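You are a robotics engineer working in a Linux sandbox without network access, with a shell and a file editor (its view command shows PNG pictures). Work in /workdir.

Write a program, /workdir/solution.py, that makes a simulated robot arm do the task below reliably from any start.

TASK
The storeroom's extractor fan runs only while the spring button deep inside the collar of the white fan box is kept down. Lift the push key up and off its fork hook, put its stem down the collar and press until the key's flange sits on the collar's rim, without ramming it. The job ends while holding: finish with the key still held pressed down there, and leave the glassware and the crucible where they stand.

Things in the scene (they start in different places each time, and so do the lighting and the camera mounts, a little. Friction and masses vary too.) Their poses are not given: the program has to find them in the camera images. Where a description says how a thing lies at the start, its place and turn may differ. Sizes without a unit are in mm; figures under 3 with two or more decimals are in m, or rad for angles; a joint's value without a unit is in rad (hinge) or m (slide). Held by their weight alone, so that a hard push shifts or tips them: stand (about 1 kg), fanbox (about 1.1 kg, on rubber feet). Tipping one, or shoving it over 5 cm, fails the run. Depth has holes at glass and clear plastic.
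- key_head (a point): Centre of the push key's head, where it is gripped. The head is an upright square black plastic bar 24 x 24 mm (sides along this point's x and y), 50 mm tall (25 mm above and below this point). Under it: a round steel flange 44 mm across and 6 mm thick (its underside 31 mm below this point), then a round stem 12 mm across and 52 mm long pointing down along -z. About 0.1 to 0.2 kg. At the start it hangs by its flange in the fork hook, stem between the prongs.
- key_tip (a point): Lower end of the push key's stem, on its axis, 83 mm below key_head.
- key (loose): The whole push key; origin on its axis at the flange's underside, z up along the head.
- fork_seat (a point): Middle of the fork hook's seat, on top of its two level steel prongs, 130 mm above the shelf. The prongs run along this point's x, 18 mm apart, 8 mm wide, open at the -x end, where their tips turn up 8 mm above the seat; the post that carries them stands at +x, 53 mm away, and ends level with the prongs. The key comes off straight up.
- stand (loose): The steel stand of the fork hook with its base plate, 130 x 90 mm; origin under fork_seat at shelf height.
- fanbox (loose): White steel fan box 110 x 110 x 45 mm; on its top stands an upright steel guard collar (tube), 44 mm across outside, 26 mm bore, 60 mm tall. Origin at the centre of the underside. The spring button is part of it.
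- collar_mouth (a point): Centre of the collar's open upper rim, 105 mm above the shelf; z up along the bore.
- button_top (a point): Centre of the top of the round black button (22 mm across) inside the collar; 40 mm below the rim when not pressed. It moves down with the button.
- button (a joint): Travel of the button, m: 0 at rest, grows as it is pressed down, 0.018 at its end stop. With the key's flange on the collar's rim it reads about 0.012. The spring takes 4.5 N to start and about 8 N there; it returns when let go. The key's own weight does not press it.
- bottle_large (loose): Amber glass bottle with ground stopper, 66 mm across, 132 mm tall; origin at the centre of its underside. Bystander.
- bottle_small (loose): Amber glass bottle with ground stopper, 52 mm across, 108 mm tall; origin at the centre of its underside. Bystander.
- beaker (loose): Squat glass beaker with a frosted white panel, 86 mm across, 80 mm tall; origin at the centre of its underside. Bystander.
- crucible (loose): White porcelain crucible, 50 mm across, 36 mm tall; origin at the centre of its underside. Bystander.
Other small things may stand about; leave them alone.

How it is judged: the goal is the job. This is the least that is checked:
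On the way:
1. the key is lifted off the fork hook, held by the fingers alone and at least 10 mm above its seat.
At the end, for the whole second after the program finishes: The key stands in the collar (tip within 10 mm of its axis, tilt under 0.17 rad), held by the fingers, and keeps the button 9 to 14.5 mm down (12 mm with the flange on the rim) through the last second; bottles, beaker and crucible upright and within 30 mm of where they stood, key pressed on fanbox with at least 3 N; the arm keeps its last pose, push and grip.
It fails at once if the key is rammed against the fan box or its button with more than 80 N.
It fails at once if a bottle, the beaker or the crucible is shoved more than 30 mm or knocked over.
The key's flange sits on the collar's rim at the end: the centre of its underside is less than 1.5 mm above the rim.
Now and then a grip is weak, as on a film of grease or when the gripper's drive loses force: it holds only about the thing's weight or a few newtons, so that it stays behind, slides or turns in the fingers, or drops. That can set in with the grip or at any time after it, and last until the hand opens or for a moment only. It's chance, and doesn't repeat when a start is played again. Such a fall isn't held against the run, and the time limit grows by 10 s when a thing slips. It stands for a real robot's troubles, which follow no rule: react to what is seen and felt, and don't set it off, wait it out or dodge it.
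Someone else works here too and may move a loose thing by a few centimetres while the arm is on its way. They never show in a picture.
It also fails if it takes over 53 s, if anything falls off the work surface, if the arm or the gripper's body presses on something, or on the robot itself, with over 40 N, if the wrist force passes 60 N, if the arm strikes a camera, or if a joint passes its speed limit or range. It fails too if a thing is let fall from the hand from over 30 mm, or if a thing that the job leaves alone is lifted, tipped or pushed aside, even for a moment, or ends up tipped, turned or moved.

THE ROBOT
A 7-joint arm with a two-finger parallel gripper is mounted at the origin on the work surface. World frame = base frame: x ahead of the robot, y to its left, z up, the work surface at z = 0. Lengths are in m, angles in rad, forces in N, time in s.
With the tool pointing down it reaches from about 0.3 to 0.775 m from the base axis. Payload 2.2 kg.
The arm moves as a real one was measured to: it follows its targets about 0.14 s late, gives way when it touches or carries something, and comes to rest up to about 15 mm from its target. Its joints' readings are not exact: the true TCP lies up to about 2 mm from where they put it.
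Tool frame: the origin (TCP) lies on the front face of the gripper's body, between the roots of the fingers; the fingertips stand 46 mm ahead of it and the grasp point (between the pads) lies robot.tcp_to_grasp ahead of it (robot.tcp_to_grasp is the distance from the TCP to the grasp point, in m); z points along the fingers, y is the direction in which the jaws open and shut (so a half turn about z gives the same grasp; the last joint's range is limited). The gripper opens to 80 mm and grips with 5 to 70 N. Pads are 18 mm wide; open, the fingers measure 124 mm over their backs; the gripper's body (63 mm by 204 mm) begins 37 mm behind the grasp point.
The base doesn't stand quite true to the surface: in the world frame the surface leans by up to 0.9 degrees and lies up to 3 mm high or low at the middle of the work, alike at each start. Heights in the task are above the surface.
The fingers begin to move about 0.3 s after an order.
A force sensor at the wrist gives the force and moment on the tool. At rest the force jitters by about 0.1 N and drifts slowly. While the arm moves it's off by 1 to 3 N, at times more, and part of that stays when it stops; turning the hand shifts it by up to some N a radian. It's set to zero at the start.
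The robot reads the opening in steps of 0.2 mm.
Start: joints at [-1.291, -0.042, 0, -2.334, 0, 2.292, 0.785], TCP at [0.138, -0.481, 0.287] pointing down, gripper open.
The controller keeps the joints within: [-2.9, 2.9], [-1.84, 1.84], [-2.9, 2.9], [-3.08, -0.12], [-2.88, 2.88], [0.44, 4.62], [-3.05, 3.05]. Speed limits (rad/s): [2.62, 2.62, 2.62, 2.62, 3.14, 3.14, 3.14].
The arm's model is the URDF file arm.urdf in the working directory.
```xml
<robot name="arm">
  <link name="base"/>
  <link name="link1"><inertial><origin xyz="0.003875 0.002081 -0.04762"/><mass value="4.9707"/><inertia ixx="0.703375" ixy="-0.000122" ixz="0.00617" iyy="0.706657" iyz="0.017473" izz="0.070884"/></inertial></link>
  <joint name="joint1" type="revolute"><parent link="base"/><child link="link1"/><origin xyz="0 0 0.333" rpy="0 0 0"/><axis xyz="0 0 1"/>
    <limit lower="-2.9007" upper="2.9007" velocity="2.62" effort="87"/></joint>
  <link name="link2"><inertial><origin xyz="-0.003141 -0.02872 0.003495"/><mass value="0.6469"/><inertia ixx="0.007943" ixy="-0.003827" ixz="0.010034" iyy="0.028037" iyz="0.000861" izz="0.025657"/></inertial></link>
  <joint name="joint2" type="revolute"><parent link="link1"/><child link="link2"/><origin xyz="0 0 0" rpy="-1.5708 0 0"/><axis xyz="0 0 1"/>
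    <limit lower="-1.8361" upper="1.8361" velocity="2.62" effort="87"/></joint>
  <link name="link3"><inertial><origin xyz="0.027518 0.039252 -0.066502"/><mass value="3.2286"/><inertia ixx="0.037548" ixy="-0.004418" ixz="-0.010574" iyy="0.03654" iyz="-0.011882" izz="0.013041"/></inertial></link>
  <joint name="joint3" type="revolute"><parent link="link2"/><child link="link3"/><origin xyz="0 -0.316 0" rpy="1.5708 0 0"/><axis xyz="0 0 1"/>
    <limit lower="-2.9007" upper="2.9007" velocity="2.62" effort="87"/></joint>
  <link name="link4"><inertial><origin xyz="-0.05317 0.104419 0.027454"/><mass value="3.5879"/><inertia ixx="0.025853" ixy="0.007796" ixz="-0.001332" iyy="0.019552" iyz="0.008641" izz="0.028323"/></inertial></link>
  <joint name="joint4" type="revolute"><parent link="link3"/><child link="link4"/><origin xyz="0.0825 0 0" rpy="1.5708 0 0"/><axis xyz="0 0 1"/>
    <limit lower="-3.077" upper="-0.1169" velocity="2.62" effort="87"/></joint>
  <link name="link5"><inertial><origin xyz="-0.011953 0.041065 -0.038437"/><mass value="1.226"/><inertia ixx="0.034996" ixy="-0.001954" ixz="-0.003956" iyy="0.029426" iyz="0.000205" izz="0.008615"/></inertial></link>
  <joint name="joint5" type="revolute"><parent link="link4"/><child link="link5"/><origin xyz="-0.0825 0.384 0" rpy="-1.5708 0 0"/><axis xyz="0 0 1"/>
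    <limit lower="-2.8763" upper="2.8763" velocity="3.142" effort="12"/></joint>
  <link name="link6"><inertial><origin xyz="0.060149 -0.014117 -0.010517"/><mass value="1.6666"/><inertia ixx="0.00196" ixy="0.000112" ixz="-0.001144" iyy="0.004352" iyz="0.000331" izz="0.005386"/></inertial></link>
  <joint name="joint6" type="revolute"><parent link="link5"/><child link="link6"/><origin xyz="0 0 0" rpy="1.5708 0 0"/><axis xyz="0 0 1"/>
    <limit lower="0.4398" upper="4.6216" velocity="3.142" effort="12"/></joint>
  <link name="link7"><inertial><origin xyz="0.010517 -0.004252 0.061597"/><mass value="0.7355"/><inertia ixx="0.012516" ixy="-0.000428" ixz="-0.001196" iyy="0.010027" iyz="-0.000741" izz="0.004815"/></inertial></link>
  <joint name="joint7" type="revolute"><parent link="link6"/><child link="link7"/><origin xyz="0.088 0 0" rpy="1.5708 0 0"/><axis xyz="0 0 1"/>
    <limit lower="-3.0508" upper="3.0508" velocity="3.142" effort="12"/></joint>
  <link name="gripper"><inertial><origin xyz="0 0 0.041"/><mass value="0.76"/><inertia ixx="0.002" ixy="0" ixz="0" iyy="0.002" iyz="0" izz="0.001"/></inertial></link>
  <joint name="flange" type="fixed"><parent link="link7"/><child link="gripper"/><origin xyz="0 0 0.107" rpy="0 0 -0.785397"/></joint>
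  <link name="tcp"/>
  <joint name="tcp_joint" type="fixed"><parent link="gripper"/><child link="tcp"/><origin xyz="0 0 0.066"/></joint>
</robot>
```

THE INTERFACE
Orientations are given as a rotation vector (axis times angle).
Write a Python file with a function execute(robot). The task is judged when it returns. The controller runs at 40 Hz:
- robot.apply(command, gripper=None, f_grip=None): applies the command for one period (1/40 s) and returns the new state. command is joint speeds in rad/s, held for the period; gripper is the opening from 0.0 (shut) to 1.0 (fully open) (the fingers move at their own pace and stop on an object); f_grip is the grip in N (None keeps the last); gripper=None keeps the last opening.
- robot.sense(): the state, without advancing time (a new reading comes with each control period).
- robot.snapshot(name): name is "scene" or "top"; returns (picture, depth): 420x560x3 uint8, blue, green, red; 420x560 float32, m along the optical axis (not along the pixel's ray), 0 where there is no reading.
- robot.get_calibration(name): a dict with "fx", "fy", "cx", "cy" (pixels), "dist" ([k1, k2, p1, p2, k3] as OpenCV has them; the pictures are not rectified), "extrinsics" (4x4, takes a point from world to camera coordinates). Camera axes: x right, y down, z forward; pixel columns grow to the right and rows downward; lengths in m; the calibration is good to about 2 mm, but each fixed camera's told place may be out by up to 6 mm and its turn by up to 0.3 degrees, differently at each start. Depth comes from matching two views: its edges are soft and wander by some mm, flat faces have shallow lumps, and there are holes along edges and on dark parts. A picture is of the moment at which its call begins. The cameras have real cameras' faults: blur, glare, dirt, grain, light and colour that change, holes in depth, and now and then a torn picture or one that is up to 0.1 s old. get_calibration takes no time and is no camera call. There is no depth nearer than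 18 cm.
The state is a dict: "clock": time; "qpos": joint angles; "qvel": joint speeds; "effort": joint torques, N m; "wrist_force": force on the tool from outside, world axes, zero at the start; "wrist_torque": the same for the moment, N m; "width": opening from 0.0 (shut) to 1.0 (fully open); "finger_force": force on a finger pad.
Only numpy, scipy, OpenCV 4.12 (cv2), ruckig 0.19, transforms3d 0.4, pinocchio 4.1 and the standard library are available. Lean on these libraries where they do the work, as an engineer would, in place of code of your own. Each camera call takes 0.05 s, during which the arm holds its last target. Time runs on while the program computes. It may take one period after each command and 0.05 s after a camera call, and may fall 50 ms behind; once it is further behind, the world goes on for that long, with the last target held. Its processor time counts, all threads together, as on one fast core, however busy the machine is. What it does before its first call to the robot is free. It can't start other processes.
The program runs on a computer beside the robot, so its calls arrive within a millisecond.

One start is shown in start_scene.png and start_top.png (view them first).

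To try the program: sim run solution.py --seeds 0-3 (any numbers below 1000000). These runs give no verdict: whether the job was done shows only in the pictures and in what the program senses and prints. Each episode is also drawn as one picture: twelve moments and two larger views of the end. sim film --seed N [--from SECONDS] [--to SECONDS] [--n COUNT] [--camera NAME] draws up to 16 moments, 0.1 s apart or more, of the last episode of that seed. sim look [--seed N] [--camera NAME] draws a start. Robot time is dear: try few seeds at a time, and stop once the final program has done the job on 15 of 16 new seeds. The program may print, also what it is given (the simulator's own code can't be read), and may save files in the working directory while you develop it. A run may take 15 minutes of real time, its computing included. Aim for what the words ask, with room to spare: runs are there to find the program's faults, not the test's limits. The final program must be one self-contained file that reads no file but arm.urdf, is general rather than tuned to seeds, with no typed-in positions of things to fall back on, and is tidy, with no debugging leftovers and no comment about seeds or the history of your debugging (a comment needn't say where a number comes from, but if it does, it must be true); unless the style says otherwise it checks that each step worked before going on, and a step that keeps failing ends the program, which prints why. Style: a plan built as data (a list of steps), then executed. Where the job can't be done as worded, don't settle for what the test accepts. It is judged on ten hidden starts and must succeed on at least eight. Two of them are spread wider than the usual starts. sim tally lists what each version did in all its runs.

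View /workdir/start_scene.png

View /workdir/start_top.png

```bash
cd /workdir; ls -la; sim --help; sim run --help; sim look --help; sim film --help; nproc; python3 -V
```

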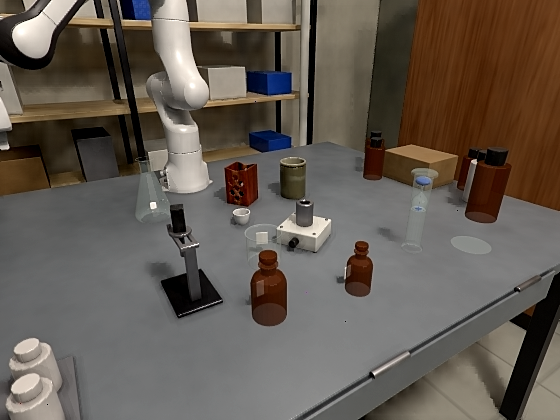

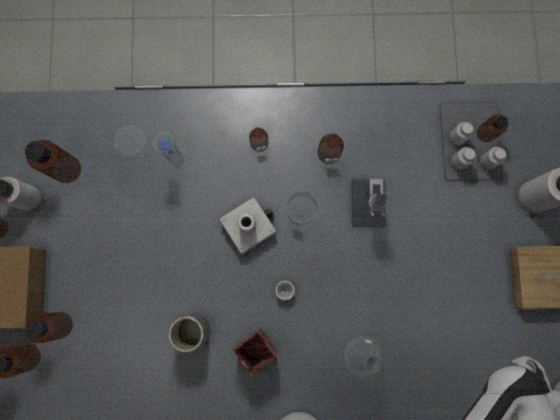

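```text
total 648
drwxr-xr-x  3 agent agent   4096 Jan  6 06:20 .
drwxr-xr-x 23 root  root    4096 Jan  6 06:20 ..
-rw-r--r--  1 agent agent   3567 Jan  1  1970 arm.urdf
drwxr-xr-x  2 agent agent   4096 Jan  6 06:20 pics
-rw-r--r--  1 agent agent 278780 Jan  1  1970 start_scene.png
-rw-r--r--  1 agent agent 363873 Jan  1  1970 start_top.png
usage: sim [-h] {run,look,film,tally} ...

positional arguments:
  {run,look,film,tally}

options:
  -h, --help            show this help message and exit
usage: sim run [-h] [--seeds SEEDS] [--film] program

positional arguments:
  program

options:
  -h, --help     show this help message and exit
  --seeds SEEDS
  --film
usage: sim look [-h] [--seed SEED] [--camera CAMERA]

options:
  -h, --help       show this help message and exit
  --seed SEED
  --camera CAMERA
usage: sim film [-h] [--seed SEED] [--from START] [--to STOP] [--n N]
                [--camera CAMERA]

options:
  -h, --help       show this help message and exit
  --seed SEED
  --from START
  --to STOP
  --n N
  --camera CAMERA
4
Python 3.13.15
```

```bash
cd /workdir; mkdir -p data; cat > grab.py <<'E'
import numpy as np, pickle, os, time
def execute(robot):
    out={'tcp_to_grasp':robot.tcp_to_grasp,'state':robot.sense()}
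    for c in ('scene','top'):
        out[c+'_cal']=robot.get_calibration(c)
        out[c]=[robot.snapshot(c) for _ in range(5)]
    n=len(os.listdir('data'))
    pickle.dump(out,open(f'data/g{n}.pkl','wb'))
    print(n,out['tcp_to_grasp'],out['state'],out['scene_cal'],out['top_cal'])
E
time sim run grab.py --seeds 0-1; ls data pics; sim look --seed 2; sim tally
```

```text
seed 0: ran (1.8 s)
  peaks (forces smoothed over 0.04 s; joint_speed as a share of its limit): {'wrist_N': 0.05, 'joint_speed': 0.0}
  printed:
    0 0.0374 {'clock': 0.0, 'qpos': array([-1.29110132e+00, -4.09345724e-02,  1.23555921e-04, -2.33404298e+00,
           -5.94291835e-08,  2.29225249e+00,  7.85402562e-01]), 'qvel': array([-0.00196079, -0.00024205, -0.00146705,  0.00025296,  0.00080418,
            0.00287511,  0.00018858]), 'effort': array([-2.66804060e-02, -2.67150003e+01, -2.28858025e-03,  2.09228552e+01,
            4.74062958e-01,  2.33191627e+00, -3.44089373e-02]), 'wrist_force': array([0., 0., 0.]), 'wrist_torque': array([-0.00443074, -0.00286597, -0.00666453]), 'finger_force': 0.0, 'width': 1.0002484472049689} {'fx': 358.575, 'fy': 358.575, 'cx': 277.1375, 'cy': 215.01250000000002, 'dist': array([0.05, 0.  , 0.  , 0.  , 0.  ]), 'extrinsics': array([[ 0.56538883,  0.82478641,  0.00792767, -0.36947786],
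           [ 0.37338414, -0.24736   , -0.89409022, -0.11013065],
           [-0.73547247,  0.50846869, -0.44781674,  1.28990469],
           [ 0.        ,  0.        ,  0.        ,  1.        ]])} {'fx': 530.4833333333333, 'fy': 530.0283333333334, 'cx': 279.55833333333334, 'cy': 204.99666666666664, 'dist': array([0., 0., 0., 0., 0.]), 'extrinsics': array([[-0.00731061, -0.9999555 , -0.00596282,  0.031849  ],
           [-0.98547544,  0.0082162 , -0.16961913,  0.61509663],
           [ 0.16966057,  0.00463619, -0.98549165,  1.33644079],
           [ 0.        ,  0.        ,  0.        ,  1.        ]])}
seed 1: ran (1.8 s)
  peaks (forces smoothed over 0.04 s; joint_speed as a share of its limit): {'wrist_N': 0.05, 'joint_speed': 0.0}
  printed:
    1 0.0374 {'clock': 0.0, 'qpos': array([-1.29109975e+00, -4.09331330e-02,  1.21365530e-04, -2.33404455e+00,
            3.84256077e-07,  2.29225664e+00,  7.85399457e-01]), 'qvel': array([-0.0016845 ,  0.00045963,  0.00213768,  0.00188747,  0.00104135,
            0.00144095,  0.00072988]), 'effort': array([-2.10067079e-02, -2.66727826e+01,  1.80070084e-02,  2.09731107e+01,
            5.11669952e-01,  2.34813083e+00, -3.50699530e-02]), 'wrist_force': array([0., 0., 0.]), 'wrist_torque': array([ 0.00657663, -0.01504702,  0.00445181]), 'finger_force': 0.0, 'width': 1.0002484472049689} {'fx': 358.575, 'fy': 358.575, 'cx': 277.1375, 'cy': 215.01250000000002, 'dist': array([0.05, 0.  , 0.  , 0.  , 0.  ]), 'extrinsics': array([[ 0.58839199,  0.80847105,  0.01301647, -0.38966482],
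           [ 0.33534859, -0.22934974, -0.91375052, -0.08920241],
           [-0.73575552,  0.54200855, -0.40606717,  1.28058549],
           [ 0.        ,  0.        ,  0.        ,  1.        ]])} {'fx': 530.4833333333333, 'fy': 530.0283333333334, 'cx': 279.55833333333334, 'cy': 204.99666666666664, 'dist': array([0., 0., 0., 0., 0.]), 'extrinsics': array([[-0.0198932 , -0.99972842, -0.01213898,  0.05572876],
           [-0.98405123,  0.02172501, -0.17655366,  0.61048533],
           [ 0.17676943,  0.00843316, -0.98421616,  1.35569895],
           [ 0.        ,  0.        ,  0.        ,  1.        ]])}
2 run
data:
g0.pkl
g1.pkl

pics:
picture: /workdir/pics/look_1.png
version 1, grab.py: 2 runs, on seeds 0-1; peak wrist force 0 N, highest fall 0 mm, largest shift of a thing to be left alone 0 mm
The program as it stands hasn't run.

real	0m18.122s
user	0m0.056s
sys	0m0.010s
```

```bash
cd /workdir; sim run grab.py --seeds 2-9 | grep -c ran; cat > common.py <<'E'
import numpy as np, pickle, cv2
def load(n): return pickle.load(open(f'data/g{n}.pkl','rb'))
def cloud(cal,d):
    K=np.array([[cal['fx'],0,cal['cx']],[0,cal['fy'],cal['cy']],[0,0,1]])
    v,u=np.mgrid[:420,:560]
    r=cv2.undistortPoints(np.stack([u,v],-1).reshape(-1,1,2).astype(float),K,cal['dist']).reshape(420,560,2)
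    P=np.dstack([r*d[...,None],d]); T=np.linalg.inv(cal['extrinsics'])
    return P@T[:3,:3].T+T[:3,3]
E
cat > v1.py <<'E'
from common import *
for cam in ('top','scene'):
    ims=[load(n)[cam][0][0] for n in range(9)]
    cv2.imwrite(f'pics/all_{cam}.png',np.vstack([np.hstack(ims[i*3:i*3+3]) for i in range(3)]))
g=load(0);rows=[]
for cam,(x0,y0) in (('top',(200,130)),('scene',(140,170))):
    im=np.mean([s[0] for s in g[cam]],0).astype(np.uint8); d=g[cam][0][1]
    P=cloud(g[cam+'_cal'],d); h=cv2.applyColorMap(np.clip((P[...,2]+.01)/.22*255,0,255).astype(np.uint8),cv2.COLORMAP_TURBO); h[d==0]=0
    rows.append(np.hstack([cv2.resize(a[y0:y0+150,x0:x0+220],None,fx=4,fy=4,interpolation=i) for a,i in((im,cv2.INTER_CUBIC),(h,cv2.INTER_NEAREST))]))
cv2.imwrite('pics/z.png',np.vstack(rows))
E
python3 v1.py
```

View /workdir/pics/all_top.png

View /workdir/pics/all_scene.png

View /workdir/pics/z.png

```text
8
```

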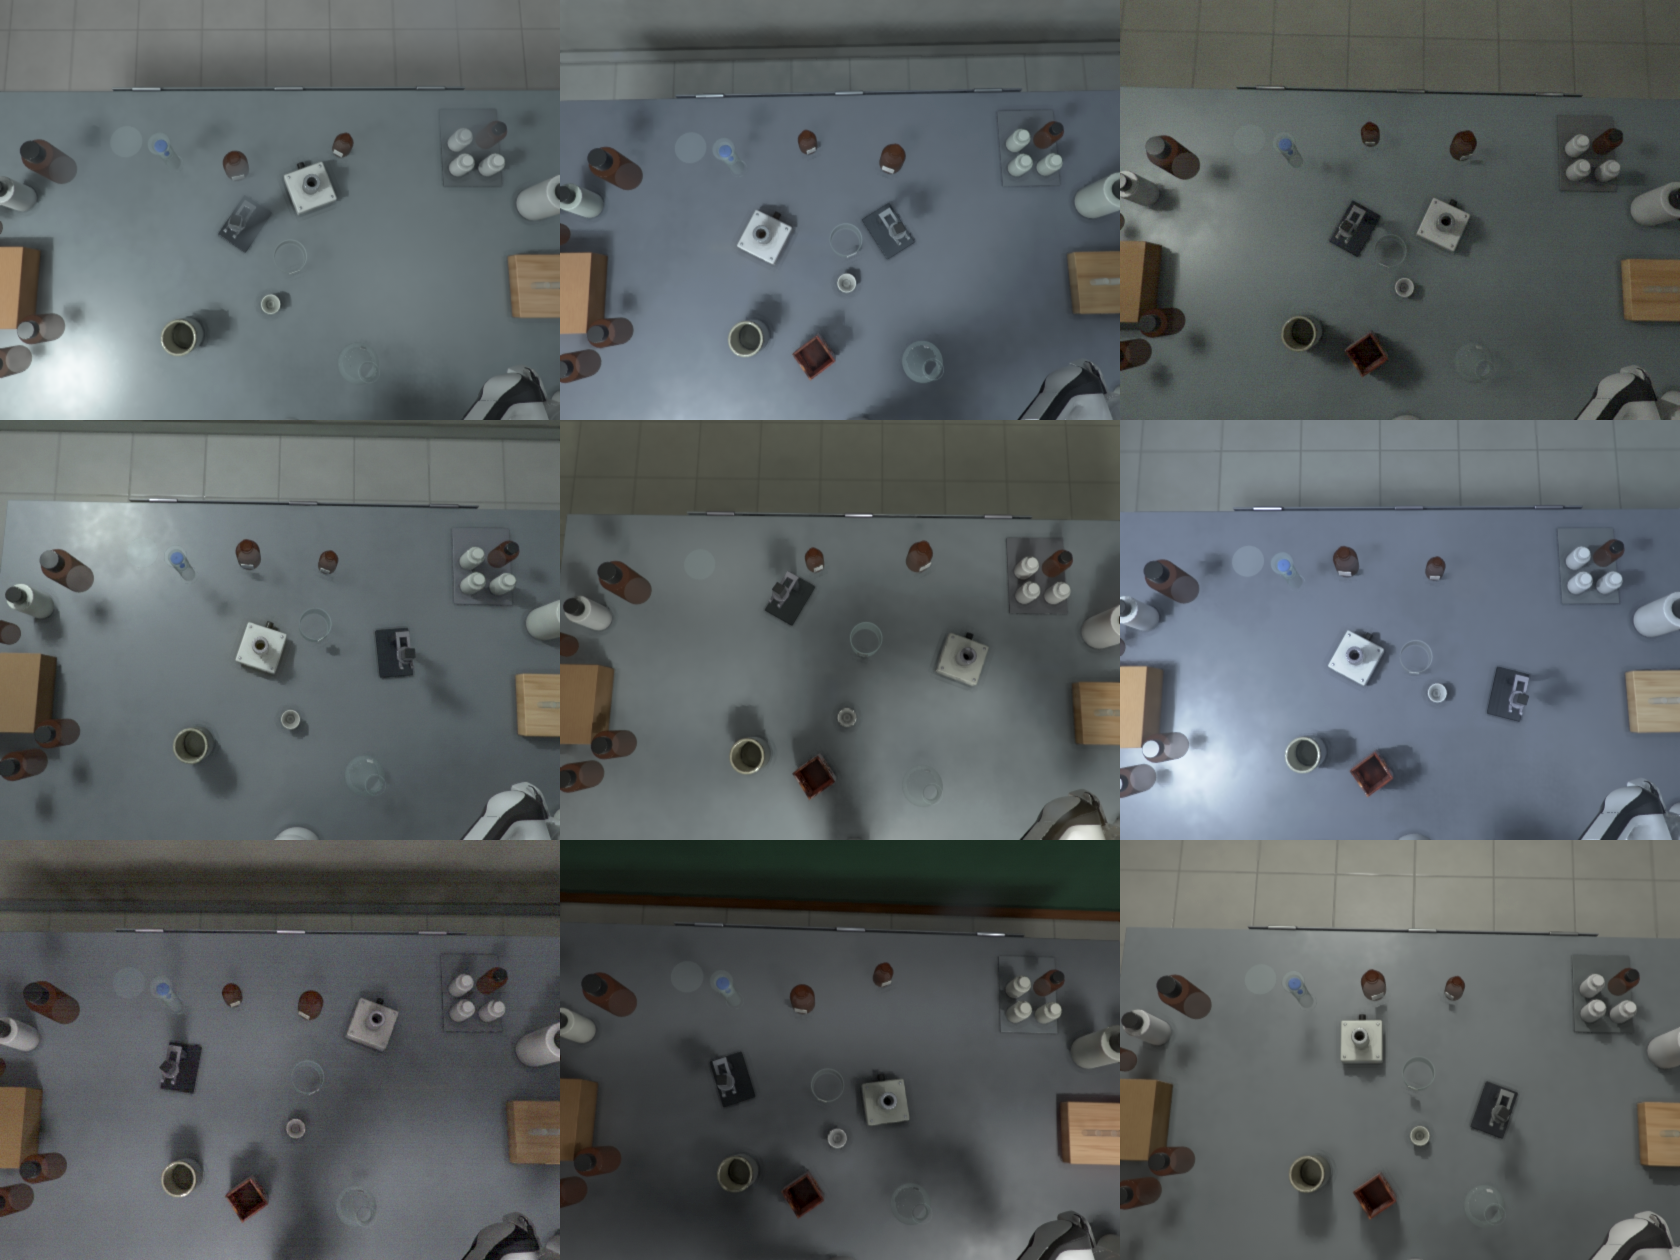

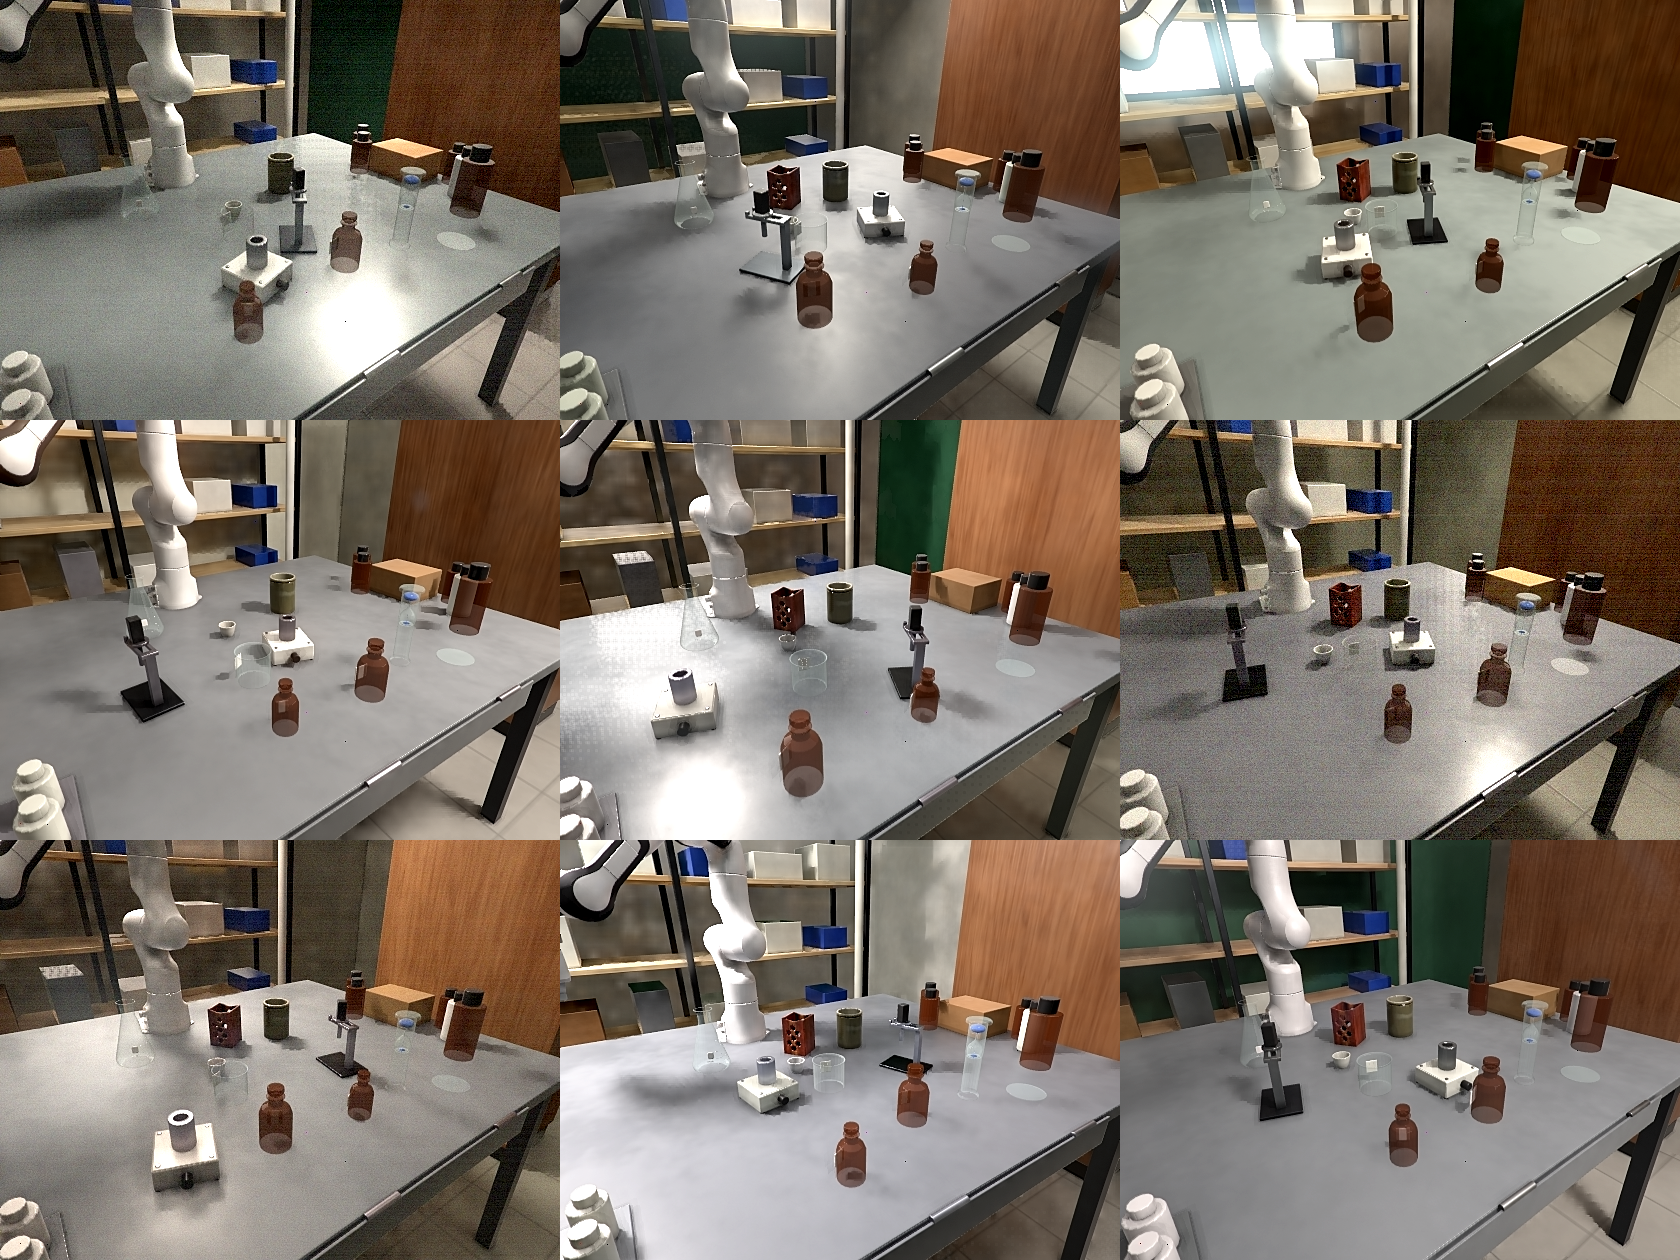

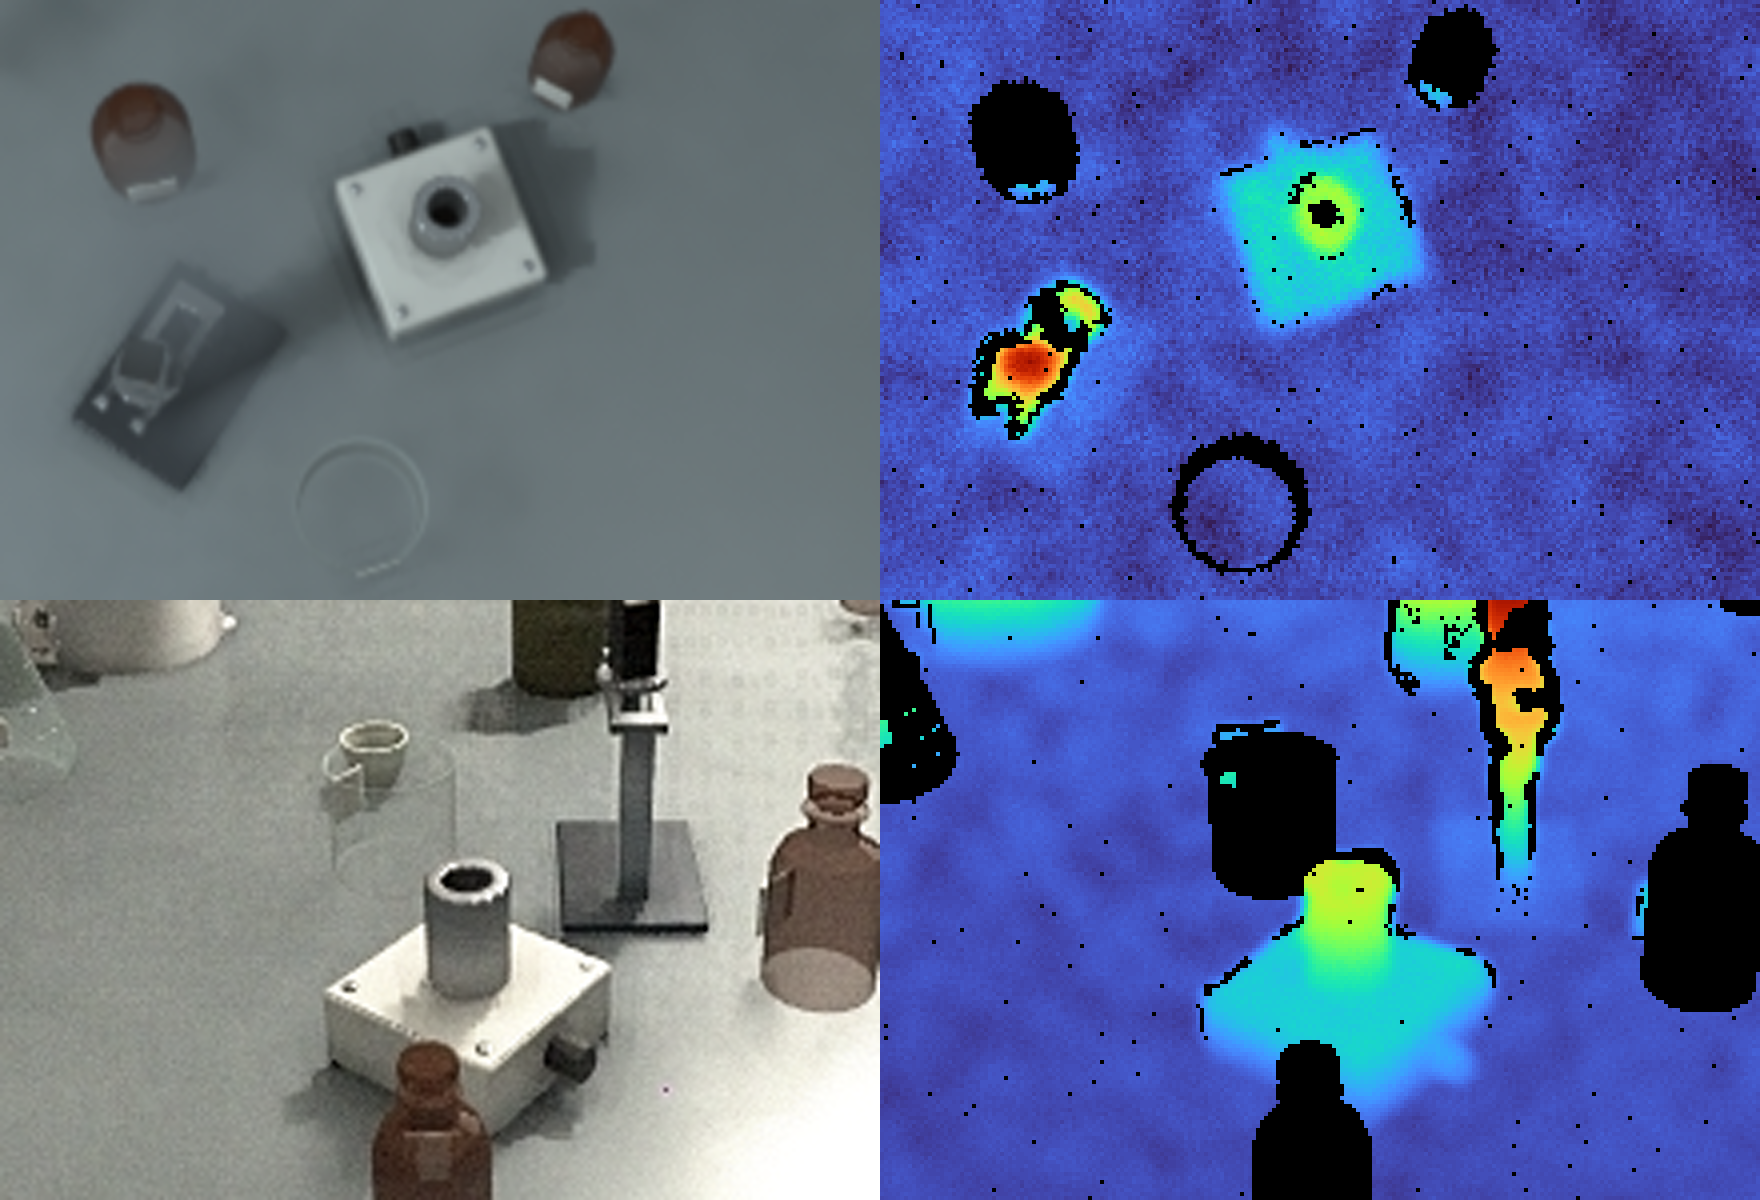

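```bash
cd /workdir; ls data; cat >> common.py <<'E'
def proj(cal,P):
    K=np.array([[cal['fx'],0,cal['cx']],[0,cal['fy'],cal['cy']],[0,0,1]]);E=cal['extrinsics']
    return cv2.projectPoints(np.asarray(P,float).reshape(-1,3),cv2.Rodrigues(E[:3,:3])[0],E[:3,3],K,cal['dist'])[0].reshape(-1,2)
E
cat > v2.py <<'E'
from common import *
rows=[]
for n in range(10):
    g=load(n);row=[]
    for cam in ('top','scene'):
        D=np.array([s[1] for s in g[cam]]); d=np.ma.median(np.ma.masked_equal(D,0),0).filled(0)
        P=cloud(g[cam+'_cal'],d)
        m=(d>0)&(P[...,0]>.35)&(P[...,0]<.8)&(abs(P[...,1])<.35)
        A=np.c_[P[m][:,:2],np.ones(m.sum())];z=P[m][:,2];k=abs(z)<.02
        for _ in range(4): c=np.linalg.lstsq(A[k],z[k],rcond=None)[0];k=abs(z-A@c)<.006
        mm=m&(P[...,2]>.16)&(P[...,2]<.21)&(P[...,0]<.75)&(abs(P[...,1])<.28)
        p=np.median(P[mm],0) if mm.sum() else p
        print(n,cam,np.linalg.inv(g[cam+'_cal']['extrinsics'])[:3,3].round(3),'plane',c.round(4),(c@[.55,0,1]).round(4),mm.sum(),p.round(4),'temporal',np.std(D[:,m&(D>0).all(0)],0).mean().round(4),np.std((z-A@c)[k]).round(4))
        if cam=='top':p0=p
        u,v=proj(g[cam+'_cal'],[p0[0],p0[1],.12])[0].astype(int)
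        im=np.mean([s[0] for s in g[cam]],0)
        r=36 if cam=='top' else 48
        h=cv2.applyColorMap(np.clip((P[...,2]+.01)/.22*255,0,255).astype(np.uint8),cv2.COLORMAP_TURBO); h[d==0]=0
        a=im[v-r:v+r,u-r:u+r];a=(255*(a/np.percentile(a,99.5)).clip(0,1)**.8).astype(np.uint8)
        row+=[cv2.resize(a,(400,400),interpolation=cv2.INTER_CUBIC),cv2.resize(h[v-r:v+r,u-r:u+r],(400,400),interpolation=cv2.INTER_NEAREST)]
    rows.append(np.hstack(row))
cv2.imwrite('pics/z.png',np.vstack(rows[:5]));cv2.imwrite('pics/z2.png',np.vstack(rows[5:]))
E
python3 v2.py
```

View /workdir/pics/z.png

View /workdir/pics/z2.png

```text
g0.pkl
g1.pkl
g2.pkl
g3.pkl
g4.pkl
g5.pkl
g6.pkl
g7.pkl
g8.pkl
g9.pkl
0 top [0.38  0.021 1.422] plane [-0.0047  0.0081  0.0104] 0.0078 109 [0.5563 0.1293 0.1797] temporal 0.0031 0.0026
0 scene [ 1.199 -0.378  0.482] plane [-0.0057  0.0117  0.0131] 0.01 182 [0.5573 0.1239 0.1801] temporal 0.0018 0.0016
1 top [0.362 0.031 1.443] plane [-0.0027  0.0142  0.0122] 0.0107 93 [ 0.5309 -0.096   0.1763] temporal 0.0031 0.0026
1 scene [ 1.201 -0.4    0.444] plane [-0.002   0.0104  0.0019] 0.0009 165 [ 0.5455 -0.1129  0.1724] temporal 0.0018 0.0016
2 top [0.374 0.048 1.448] plane [-0.0007  0.0079  0.0088] 0.0084 115 [0.5418 0.1545 0.1802] temporal 0.0032 0.0027
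2 scene [ 1.218 -0.372  0.468] plane [-0.0021  0.0131  0.0062] 0.005 93 [0.5443 0.1523 0.1744] temporal 0.0019 0.0017
3 top [0.387 0.031 1.449] plane [-0.003   0.0049  0.0073] 0.0057 107 [ 0.5137 -0.2554  0.175 ] temporal 0.0032 0.0026
3 scene [ 1.217 -0.388  0.469] plane [-0.002   0.0055  0.    ] -0.0011 194 [ 0.5199 -0.2577  0.1735] temporal 0.0019 0.0016
4 top [0.363 0.018 1.446] plane [-0.0065  0.0096  0.0044] 0.0008 73 [0.6795 0.1946 0.174 ] temporal 0.0032 0.0027
4 scene [ 1.215 -0.362  0.469] plane [-0.0056  0.008   0.0102] 0.0072 171 [0.6885 0.1923 0.1769] temporal 0.0019 0.0016
5 top [0.372 0.043 1.434] plane [-0.0038  0.0073  0.0091] 0.007 90 [ 0.4029 -0.2482  0.1756] temporal 0.0032 0.0026
5 scene [ 1.205 -0.39   0.468] plane [-0.0057  0.0049  0.006 ] 0.0029 152 [ 0.4172 -0.2571  0.1762] temporal 0.0018 0.0016
6 top [0.399 0.017 1.436] plane [-0.0029  0.0046  0.0098] 0.0082 0 [ 0.4172 -0.2571  0.1762] temporal 0.0031 0.0026
6 scene [ 1.2   -0.384  0.475] plane [0.001  0.0078 0.0031] 0.0036 0 [ 0.4172 -0.2571  0.1762] temporal 0.0019 0.0015
7 top [0.394 0.04  1.439] plane [-0.0041  0.0085  0.0111] 0.0089 0 [ 0.4172 -0.2571  0.1762] temporal 0.0032 0.0027
7 scene [ 1.232 -0.379  0.443] plane [-0.0012  0.0044 -0.0017] -0.0023 0 [ 0.4172 -0.2571  0.1762] temporal 0.0019 0.0016
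8 top [0.359 0.022 1.427] plane [-0.0012  0.0056  0.0072] 0.0066 155 [ 0.433  -0.1926  0.1803] temporal 0.0031 0.0026
8 scene [ 1.193 -0.395  0.443] plane [-0.0085  0.0093  0.0097] 0.005 200 [ 0.4422 -0.1964  0.1762] temporal 0.0018 0.0016
9 top [0.373 0.03  1.447] plane [0.0003 0.0062 0.0048] 0.005 86 [ 0.4877 -0.259   0.1748] temporal 0.0032 0.0027
9 scene [ 1.206 -0.371  0.455] plane [-0.001   0.0115  0.005 ] 0.0045 207 [ 0.49   -0.264   0.1747] temporal 0.0018 0.0016
```

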